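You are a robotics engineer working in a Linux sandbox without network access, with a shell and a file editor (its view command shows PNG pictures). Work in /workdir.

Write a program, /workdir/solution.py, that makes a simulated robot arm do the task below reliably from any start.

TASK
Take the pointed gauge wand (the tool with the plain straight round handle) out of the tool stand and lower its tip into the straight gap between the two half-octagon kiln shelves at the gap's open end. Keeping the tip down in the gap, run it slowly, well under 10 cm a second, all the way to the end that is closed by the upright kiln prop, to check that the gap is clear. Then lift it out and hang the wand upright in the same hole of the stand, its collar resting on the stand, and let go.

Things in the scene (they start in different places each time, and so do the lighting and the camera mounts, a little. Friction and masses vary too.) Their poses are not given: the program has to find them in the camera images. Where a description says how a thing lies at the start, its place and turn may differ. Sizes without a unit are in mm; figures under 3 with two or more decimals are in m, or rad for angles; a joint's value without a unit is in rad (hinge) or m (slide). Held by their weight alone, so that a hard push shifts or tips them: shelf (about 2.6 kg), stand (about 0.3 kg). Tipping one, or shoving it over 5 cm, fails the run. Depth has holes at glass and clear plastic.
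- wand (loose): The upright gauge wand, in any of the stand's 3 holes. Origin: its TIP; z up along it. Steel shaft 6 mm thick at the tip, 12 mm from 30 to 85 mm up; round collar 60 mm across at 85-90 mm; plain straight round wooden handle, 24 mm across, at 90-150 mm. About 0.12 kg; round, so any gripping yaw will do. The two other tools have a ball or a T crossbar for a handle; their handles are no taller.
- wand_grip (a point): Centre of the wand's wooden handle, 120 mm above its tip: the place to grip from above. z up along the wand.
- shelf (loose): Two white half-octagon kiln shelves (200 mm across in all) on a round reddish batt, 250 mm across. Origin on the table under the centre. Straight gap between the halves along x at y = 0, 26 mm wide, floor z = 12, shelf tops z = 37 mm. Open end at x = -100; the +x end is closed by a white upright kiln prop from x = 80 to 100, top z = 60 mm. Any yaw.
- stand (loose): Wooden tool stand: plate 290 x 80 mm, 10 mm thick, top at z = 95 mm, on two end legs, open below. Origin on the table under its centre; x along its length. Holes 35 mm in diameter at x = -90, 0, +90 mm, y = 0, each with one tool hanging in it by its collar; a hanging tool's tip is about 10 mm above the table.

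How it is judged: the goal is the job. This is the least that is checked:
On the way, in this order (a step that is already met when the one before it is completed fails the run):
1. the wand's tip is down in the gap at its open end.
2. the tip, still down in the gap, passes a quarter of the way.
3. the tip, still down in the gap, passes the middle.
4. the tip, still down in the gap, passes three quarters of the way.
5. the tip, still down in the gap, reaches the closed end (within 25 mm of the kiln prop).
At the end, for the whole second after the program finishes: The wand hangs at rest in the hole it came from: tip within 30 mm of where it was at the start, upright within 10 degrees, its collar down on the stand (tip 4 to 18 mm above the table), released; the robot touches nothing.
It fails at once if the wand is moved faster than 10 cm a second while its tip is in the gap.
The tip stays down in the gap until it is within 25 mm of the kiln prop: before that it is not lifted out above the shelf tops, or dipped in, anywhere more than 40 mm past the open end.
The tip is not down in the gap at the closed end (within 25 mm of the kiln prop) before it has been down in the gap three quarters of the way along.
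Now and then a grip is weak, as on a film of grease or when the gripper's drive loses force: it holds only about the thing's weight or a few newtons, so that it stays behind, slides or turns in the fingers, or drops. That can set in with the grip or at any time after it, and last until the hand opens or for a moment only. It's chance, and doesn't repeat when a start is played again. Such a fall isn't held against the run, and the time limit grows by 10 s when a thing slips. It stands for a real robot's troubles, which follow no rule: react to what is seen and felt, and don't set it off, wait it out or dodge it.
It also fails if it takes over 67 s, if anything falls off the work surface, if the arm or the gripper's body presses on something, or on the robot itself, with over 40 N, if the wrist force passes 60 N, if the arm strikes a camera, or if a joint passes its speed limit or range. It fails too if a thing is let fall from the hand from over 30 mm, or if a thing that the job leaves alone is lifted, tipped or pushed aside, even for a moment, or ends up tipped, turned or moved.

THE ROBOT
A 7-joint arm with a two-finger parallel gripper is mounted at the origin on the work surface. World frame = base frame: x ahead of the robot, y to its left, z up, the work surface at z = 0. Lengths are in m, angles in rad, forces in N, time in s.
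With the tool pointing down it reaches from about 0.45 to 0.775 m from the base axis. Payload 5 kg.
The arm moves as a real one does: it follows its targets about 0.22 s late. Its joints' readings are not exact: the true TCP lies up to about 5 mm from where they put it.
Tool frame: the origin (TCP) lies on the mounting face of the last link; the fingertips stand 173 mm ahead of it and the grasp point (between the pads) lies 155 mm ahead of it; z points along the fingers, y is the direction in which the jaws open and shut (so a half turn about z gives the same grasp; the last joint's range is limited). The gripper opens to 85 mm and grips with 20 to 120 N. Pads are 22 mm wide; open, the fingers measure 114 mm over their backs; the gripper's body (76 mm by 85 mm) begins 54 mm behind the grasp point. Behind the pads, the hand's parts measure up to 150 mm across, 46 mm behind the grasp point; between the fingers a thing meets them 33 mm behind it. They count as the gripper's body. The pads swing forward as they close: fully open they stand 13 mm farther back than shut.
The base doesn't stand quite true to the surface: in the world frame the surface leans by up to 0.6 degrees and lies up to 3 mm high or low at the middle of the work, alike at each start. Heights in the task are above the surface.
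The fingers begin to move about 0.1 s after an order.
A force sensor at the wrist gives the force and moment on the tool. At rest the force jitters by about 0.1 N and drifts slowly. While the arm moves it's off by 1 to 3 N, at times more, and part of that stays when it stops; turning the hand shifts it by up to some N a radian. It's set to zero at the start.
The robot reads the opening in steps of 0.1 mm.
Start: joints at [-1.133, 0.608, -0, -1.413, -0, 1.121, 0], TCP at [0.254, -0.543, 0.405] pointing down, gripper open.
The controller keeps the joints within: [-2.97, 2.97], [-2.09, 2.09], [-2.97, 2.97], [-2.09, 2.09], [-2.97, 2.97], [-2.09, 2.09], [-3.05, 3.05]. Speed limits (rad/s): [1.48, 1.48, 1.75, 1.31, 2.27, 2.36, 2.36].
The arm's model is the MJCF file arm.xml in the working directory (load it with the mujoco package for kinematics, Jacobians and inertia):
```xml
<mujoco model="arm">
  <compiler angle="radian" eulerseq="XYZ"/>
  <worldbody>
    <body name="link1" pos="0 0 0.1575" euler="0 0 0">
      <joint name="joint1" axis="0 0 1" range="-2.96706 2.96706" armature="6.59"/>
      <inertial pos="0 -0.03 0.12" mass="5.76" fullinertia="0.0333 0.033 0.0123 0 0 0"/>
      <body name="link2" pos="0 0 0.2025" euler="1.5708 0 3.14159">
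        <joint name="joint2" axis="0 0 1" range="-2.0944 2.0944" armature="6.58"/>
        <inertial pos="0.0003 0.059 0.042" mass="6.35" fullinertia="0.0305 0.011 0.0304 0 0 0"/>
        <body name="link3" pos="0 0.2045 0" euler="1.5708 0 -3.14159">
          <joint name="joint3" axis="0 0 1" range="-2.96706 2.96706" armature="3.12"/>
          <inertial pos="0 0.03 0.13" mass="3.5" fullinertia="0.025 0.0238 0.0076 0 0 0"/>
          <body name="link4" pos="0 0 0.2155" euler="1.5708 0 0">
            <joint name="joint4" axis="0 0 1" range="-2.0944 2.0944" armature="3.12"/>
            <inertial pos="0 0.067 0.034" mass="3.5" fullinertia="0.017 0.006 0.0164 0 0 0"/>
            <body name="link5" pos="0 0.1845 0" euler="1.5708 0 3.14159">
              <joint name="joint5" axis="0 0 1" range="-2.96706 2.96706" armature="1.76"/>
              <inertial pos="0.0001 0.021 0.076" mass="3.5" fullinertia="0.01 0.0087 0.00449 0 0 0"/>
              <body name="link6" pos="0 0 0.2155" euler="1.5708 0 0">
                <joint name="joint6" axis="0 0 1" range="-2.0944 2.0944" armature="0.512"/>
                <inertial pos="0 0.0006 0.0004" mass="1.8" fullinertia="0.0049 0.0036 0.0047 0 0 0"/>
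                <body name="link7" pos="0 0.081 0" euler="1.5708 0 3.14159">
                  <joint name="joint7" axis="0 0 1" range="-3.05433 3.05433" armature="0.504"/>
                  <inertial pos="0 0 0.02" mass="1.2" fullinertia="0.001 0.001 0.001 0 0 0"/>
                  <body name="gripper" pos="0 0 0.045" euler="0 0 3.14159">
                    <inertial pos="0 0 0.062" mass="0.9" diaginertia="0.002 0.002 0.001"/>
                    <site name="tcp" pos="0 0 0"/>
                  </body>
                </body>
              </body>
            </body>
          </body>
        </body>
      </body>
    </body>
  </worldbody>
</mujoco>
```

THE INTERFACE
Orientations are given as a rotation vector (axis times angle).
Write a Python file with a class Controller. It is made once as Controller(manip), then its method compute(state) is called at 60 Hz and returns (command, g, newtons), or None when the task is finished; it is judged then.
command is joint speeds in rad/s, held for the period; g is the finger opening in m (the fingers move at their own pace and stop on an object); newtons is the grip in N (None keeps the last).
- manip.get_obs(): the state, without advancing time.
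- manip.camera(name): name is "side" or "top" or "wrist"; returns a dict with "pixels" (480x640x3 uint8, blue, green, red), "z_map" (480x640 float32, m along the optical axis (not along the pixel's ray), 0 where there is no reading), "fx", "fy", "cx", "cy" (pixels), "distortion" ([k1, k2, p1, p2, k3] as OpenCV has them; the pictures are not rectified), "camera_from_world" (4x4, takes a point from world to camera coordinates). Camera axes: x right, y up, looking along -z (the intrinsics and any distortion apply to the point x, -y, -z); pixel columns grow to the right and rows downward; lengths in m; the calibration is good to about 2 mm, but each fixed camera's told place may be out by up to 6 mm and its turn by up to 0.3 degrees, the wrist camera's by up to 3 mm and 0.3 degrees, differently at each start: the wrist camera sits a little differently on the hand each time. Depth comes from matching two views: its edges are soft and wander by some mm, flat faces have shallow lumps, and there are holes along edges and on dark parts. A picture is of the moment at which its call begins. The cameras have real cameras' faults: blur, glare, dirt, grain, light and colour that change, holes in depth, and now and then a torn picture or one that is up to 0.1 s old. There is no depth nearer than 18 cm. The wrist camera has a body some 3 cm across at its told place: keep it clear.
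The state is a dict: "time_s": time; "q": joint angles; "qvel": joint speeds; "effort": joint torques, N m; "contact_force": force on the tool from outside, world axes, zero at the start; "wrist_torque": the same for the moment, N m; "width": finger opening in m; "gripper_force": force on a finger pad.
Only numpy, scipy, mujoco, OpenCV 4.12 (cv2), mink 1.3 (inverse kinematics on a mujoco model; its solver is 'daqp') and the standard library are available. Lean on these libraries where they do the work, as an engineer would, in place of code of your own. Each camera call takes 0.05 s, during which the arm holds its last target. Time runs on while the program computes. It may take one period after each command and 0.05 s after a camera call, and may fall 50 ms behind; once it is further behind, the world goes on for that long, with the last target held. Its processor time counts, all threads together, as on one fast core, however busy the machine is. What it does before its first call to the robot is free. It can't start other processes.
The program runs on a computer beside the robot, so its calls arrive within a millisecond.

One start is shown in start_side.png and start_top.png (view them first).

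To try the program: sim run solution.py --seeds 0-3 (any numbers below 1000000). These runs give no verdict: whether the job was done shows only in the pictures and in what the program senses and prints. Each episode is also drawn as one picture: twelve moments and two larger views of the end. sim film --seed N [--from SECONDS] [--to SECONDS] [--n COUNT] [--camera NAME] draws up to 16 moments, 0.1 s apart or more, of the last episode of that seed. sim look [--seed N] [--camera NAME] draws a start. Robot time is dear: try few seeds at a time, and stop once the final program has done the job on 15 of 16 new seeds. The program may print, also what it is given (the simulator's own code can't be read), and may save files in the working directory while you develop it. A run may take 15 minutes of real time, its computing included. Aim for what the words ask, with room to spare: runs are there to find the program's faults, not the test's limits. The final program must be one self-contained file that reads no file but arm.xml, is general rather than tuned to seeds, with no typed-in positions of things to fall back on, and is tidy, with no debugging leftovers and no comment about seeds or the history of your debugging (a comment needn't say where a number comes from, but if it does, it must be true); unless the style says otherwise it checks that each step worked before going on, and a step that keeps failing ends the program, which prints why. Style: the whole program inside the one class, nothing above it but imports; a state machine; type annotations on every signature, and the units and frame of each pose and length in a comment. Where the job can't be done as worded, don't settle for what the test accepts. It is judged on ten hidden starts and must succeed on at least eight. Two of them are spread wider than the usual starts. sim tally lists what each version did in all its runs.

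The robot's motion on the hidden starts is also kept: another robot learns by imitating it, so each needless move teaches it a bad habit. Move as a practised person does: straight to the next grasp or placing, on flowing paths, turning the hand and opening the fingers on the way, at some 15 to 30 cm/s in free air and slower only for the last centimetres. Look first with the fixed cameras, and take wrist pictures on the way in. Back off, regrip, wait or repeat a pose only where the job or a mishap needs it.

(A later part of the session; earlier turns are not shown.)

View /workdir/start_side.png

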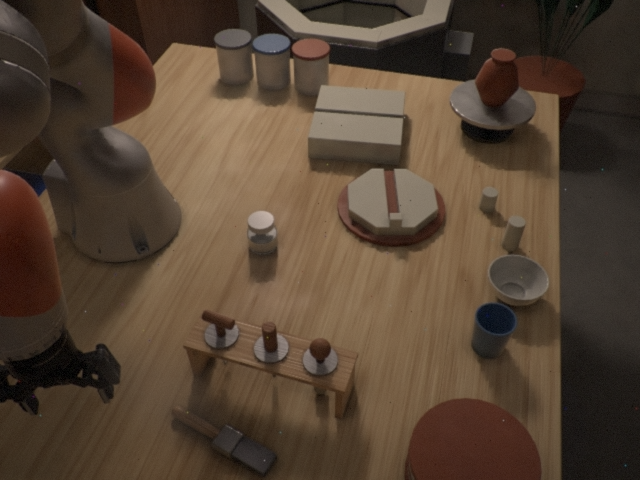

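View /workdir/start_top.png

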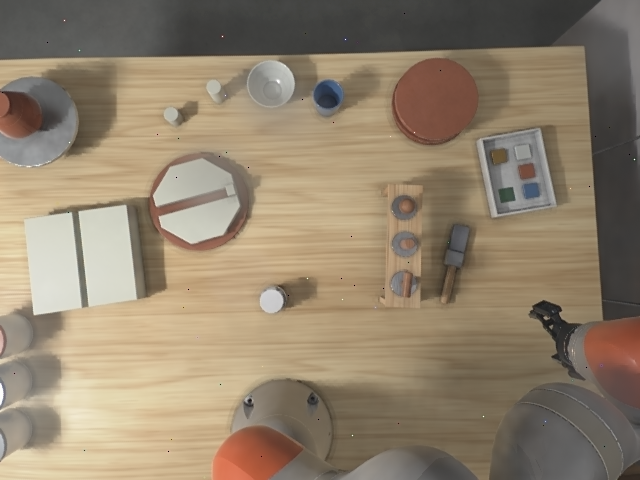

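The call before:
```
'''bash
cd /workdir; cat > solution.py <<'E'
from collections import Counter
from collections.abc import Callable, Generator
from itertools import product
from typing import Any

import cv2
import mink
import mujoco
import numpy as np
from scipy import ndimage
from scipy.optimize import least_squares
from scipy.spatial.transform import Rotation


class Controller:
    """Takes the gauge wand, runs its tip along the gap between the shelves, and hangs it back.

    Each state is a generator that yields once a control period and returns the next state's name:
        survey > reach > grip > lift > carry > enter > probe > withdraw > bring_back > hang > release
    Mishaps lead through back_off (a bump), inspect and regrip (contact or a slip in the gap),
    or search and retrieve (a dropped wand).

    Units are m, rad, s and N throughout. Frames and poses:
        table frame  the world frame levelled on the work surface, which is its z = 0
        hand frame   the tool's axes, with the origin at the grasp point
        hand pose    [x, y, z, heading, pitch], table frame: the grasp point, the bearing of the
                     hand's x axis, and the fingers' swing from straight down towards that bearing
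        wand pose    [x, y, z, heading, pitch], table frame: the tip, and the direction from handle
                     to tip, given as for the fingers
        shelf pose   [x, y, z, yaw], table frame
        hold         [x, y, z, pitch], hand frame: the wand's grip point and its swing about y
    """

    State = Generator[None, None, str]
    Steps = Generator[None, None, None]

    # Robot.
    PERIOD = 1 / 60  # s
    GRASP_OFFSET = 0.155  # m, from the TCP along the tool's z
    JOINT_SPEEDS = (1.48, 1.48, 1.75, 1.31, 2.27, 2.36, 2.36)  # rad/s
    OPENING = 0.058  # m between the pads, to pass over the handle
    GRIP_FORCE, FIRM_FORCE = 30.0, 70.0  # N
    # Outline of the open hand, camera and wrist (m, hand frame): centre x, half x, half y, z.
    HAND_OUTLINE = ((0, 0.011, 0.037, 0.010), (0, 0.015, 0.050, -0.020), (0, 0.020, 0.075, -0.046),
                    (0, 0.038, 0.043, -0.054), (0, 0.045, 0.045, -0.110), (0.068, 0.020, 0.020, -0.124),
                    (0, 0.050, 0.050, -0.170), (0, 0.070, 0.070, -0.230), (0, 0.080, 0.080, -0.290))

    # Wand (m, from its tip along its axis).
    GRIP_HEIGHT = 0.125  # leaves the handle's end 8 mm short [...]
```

View /workdir/m.png

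```text
reach 0.49 [ 0.6406  0.0912  0.     -2.0553] -0.2 [ 0.5293 -0.1891  0.01  ] [ 0.2538 -0.541   0.2519 -1.133   0.0096]
reach 0.49 [ 0.6395  0.0921 -0.0001 -2.0594] -0.2 [ 0.5274 -0.1901  0.01  ] [ 0.2538 -0.541   0.252  -1.133   0.0096]
reach 0.5 [ 0.5673  0.0464 -0.0002  1.0068] -0.2 [ 0.4752 -0.1739  0.01  ] [ 0.253  -0.5423  0.2494 -1.133   0.0062]
reach 0.49 [ 0.568   0.0468 -0.0003  1.0181] -0.2 [ 0.4749 -0.1719  0.01  ] [ 0.253  -0.5423  0.2495 -1.133   0.0062]
reach 0.48 [ 0.6584  0.0845 -0.0002 -2.9837] 0.0 [ 0.43   -0.3217  0.01  ] [ 0.2523 -0.5408  0.2548 -1.133   0.0128]
reach 0.53 [ 0.6578  0.0845 -0.0001 -2.9914] 0.0 [ 0.4298 -0.3205  0.01  ] [ 0.2523 -0.5408  0.2546 -1.133   0.0126]
reach 0.56 [ 0.5705  0.1976  0.0004 -2.5393] 0.13 [ 0.6106 -0.1481  0.01  ] [ 0.2521 -0.5408  0.2525 -1.133   0.0131]
reach 0.48 [ 0.5698  0.198   0.0002 -2.5409] 0.13 [ 0.6128 -0.1499  0.01  ] [ 0.2523 -0.5409  0.2525 -1.133   0.0128]
reach 0.48 [ 0.6512  0.1047  0.0001 -0.849 ] -0.2 [ 0.3667 -0.3217  0.01  ] [ 0.253  -0.5409  0.2516 -1.133   0.0112]
reach 0.46 [ 0.6514  0.1049  0.     -0.8635] -0.26 [ 0.368  -0.3213  0.01  ] [ 0.253  -0.5409  0.2516 -1.133   0.0113]
reach 0.48 [ 0.6556  0.0036  0.0001 -0.2557] -0.07 [ 0.5208 -0.2501  0.01  ] [ 0.2534 -0.542   0.2511 -1.133   0.0067]
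reach 0.44 [ 0.6558  0.0036  0.0002 -0.2688] -0.07 [ 0.5213 -0.2495  0.01  ] [ 0.2535 -0.542   0.2511 -1.133   0.0066]
reach 0.48 [ 0.6494  0.0567 -0.0003 -2.1243] -0.13 [ 0.5328 -0.2972  0.01  ] [ 0.2524 -0.5409  0.2517 -1.133   0.0122]
reach 0.5 [ 0.649   0.0566 -0.0005 -2.1416] -0.2 [ 0.5314 -0.2955  0.01  ] [ 0.2523 -0.5409  0.2516 -1.133   0.0123]
reach 0.49 [ 0.4824  0.1216  0.     -1.2257] 0.13 [ 0.4133 -0.3164  0.01  ] [ 0.2533 -0.5415  0.2526 -1.133   0.0087]
reach 0.43 [ 0.4828  0.1209  0.0001 -1.2272] 0.13 [ 0.4133 -0.3154  0.01  ] [ 0.2533 -0.5415  0.2525 -1.133   0.0087]
approach [ 0.4731 -0.1752  0.0112]
approach [ 0.4738 -0.1752  0.0114]
approach [ 0.4741 -0.1749  0.0114]
hover [ 0.4747 -0.175   0.0114]
ref [-3.    0.75  0.    0.  ] 0.61244905
lift [-2.2  0.   8.2 22.5] 0.62 [ 0.2 -0.5 -8.2] 0.023
lift [-0.8  0.   6.  30. ] 0.69 [ 1.2 -2.6 -5.9] 0.022
carry [-0.8  0.   6.  30. ] 0.69 [ 1.2 -2.6 -5.9] 0.024
carry [-0.8  0.   6.  30. ] 0.69 [ 1.2 -2.6 -5.9] 0.024
carry [-0.8  0.   6.  30. ] 0.68 [ 1.2 -2.6 -5.9] 0.024
carry [  3.    0.   -0.8 -67.5] 0.68 [-2.2  4.6  1. ] 0.019
over [-0.8  0.   6.  30. ] 0.7 [ 1.2 -2.6 -5.9] 0.029
lower [-0.8  0.   6.  30. ] 0.68 [ 1.2 -2.6 -5.9] 0.026
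run [-1.5  0.   6.   0. ] 0.66 [-0.6  1.3 -6. ] 0.029
run [-0.4  0.   5.2 30. ] 0.67 [ 1.4 -2.9 -5.2] 0.028
run [  3.    0.   -0.8 -52.5] 0.66 [-1.4  3.   0.9] 0.025
run [  3.4   0.   -0.8 -67.5] 0.67 [-2.   4.3  1. ] 0.022
back [-0.8  0.   6.  30. ] 0.69 [ 1.2 -2.6 -5.9] 0.027
rel [ 0.4745 -0.1759  0.0114]
approach [ 0.5192 -0.1959  0.0087]
approach [ 0.5196 -0.1962  0.0091]
approach [ 0.5198 -0.1964  0.0093]
hover [ 0.52   -0.1966  0.0094]
ref [-4.125  1.5    5.25   0.   ] 0.55925703
lift [-0.   0.   0.7 30. ] 0.5 [ 1.5 -3.3 -0.7] 0.024
lift [ 0.7  0.  -0.8 15. ] 0.6 [ 1.1 -2.3  0.8] 0.033
carry [  5.2   0.   -8.2 -75. ] 0.59 [-1.6  3.5  8.6] 0.023
carry [ 1.1  0.  -0.8  7.5] 0.62 [ 0.9 -1.8  0.8] 0.024
carry [ 1.1  0.  -0.8  7.5] 0.61 [ 0.9 -1.8  0.8] 0.03
carry [  0.7   0.   -1.5 -15. ] 0.6 [-0.5  1.   1.5] 0.024
over [-0.  0. -0.  0.] 0.62 [0. 0. 0.] 0.023
lower [ 1.5  0.  -1.5  7.5] 0.61 [ 1.  -2.2  1.5] 0.031
run [ 0.7  0.  -0.8 22.5] 0.6 [ 1.5 -3.1  0.8] 0.024
run [  5.6   0.   -9.  -82.5] 0.57 [-1.8  3.9  9.4] 0.021
run [ -4.9   0.    9.7 180. ] 0.58 [  7.1 -15.1  -7.7] 0.025
run [ -5.6   0.   11.2 202.5] 0.56 [  7.9 -16.8  -8.6] 0.033
back [ 1.5  0.  -1.5  0. ] 0.63 [ 0.6 -1.3  1.5] 0.024
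rel [ 0.5199 -0.1979  0.0094]
approach [ 0.6074 -0.1547  0.0133]
approach [ 0.6075 -0.1549  0.013 ]
approach [ 0.6082 -0.1553  0.0129]
hover [ 0.6087 -0.1554  0.0129]
ref [-3.375  1.5    4.5    0.   ] 0.6292047
lift [-0.4  0.   1.5 30. ] 0.61 [ 1.4 -2.9 -1.4] 0.029
lift [-1.9  0.   3.  22.5] 0.61 [ 0.4 -0.8 -3. ] 0.032
carry [-1.1  0.   2.2 30. ] 0.66 [ 1.1 -2.3 -2.2] 0.028
carry [-1.1  0.   2.2 30. ] 0.6 [ 1.1 -2.3 -2.2] 0.029
carry [-1.1  0.   2.2 30. ] 0.66 [ 1.1 -2.3 -2.2] 0.03
carry [-1.9  0.   3.  15. ] 0.6 [-0.  0. -3.] 0.028
over [-1.5  0.  -6.  90. ] 0.57 [ 3.9 -8.3  6.6] 0.021
lower [-1.5  0.  -6.  97.5] 0.58 [ 4.3 -9.1  6.7] 0.019
run [-0.4  0.   1.5 30. ] 0.65 [ 1.4 -2.9 -1.4] 0.021
run [-1.1  0.   3.  37.5] 0.59 [ 1.4 -3.1 -2.9] 0.03
run [-1.1  0.   3.  37.5] 0.58 [ 1.4 -3.1 -2.9] 0.029
run [-0.4  0.   1.5 30. ] 0.57 [ 1.4 -2.9 -1.4] 0.033
back [-0.4  0.   1.5 30. ] 0.58 [ 1.4 -2.9 -1.4] 0.029
rel [ 0.6084 -0.1571  0.0129]
approach [ 0.4311 -0.3333  0.0147]
approach [ 0.4313 -0.3331  0.0148]
approach [ 0.4316 -0.3332  0.015 ]
hover [ 0.4322 -0.3334  0.015 ]
ref [-3.75 -1.5   5.25  0.  ] 0.6368861
lift [-0.  0. -0.  0.] 0.66 [0. 0. 0.] 0.029
lift [-0.8  0.   0.7 -7.5] 0.63 [-0.7  1.5 -0.8] 0.028
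carry [ 1.1  0.  -1.5  0. ] 0.65 [ 0.5 -1.   1.5] 0.021
carry [ 1.1  0.  -1.5  7.5] 0.63 [ 0.9 -1.8  1.5] 0.02
carry [ 1.1  0.  -1.5  0. ] 0.67 [ 0.5 -1.   1.5] 0.02
carry [ 0.7  0.  -1.5 -7.5] 0.62 [-0.1  0.2  1.5] 0.021
over [ 0.4  0.  -0.   0. ] 0.65 [ 0.2 -0.3  0. ] 0.022
lower [-0.  0. -0.  0.] 0.64 [0. 0. 0.] 0.019
run [  1.1   0.   -1.5 -15. ] 0.65 [-0.3  0.6  1.5] 0.021
run [ 0.7  0.  -1.5 -7.5] 0.64 [-0.1  0.2  1.5] 0.027
run [ 0.7  0.  -0.8  0. ] 0.64 [ 0.3 -0.7  0.8] 0.026
run [ 0.7  0.  -0.8  0. ] 0.63 [ 0.3 -0.7  0.8] 0.034
back [ 0.7  0.  -0.8  7.5] 0.63 [ 0.7 -1.5  0.8] 0.029
rel [ 0.4335 -0.3322  0.0149]
```

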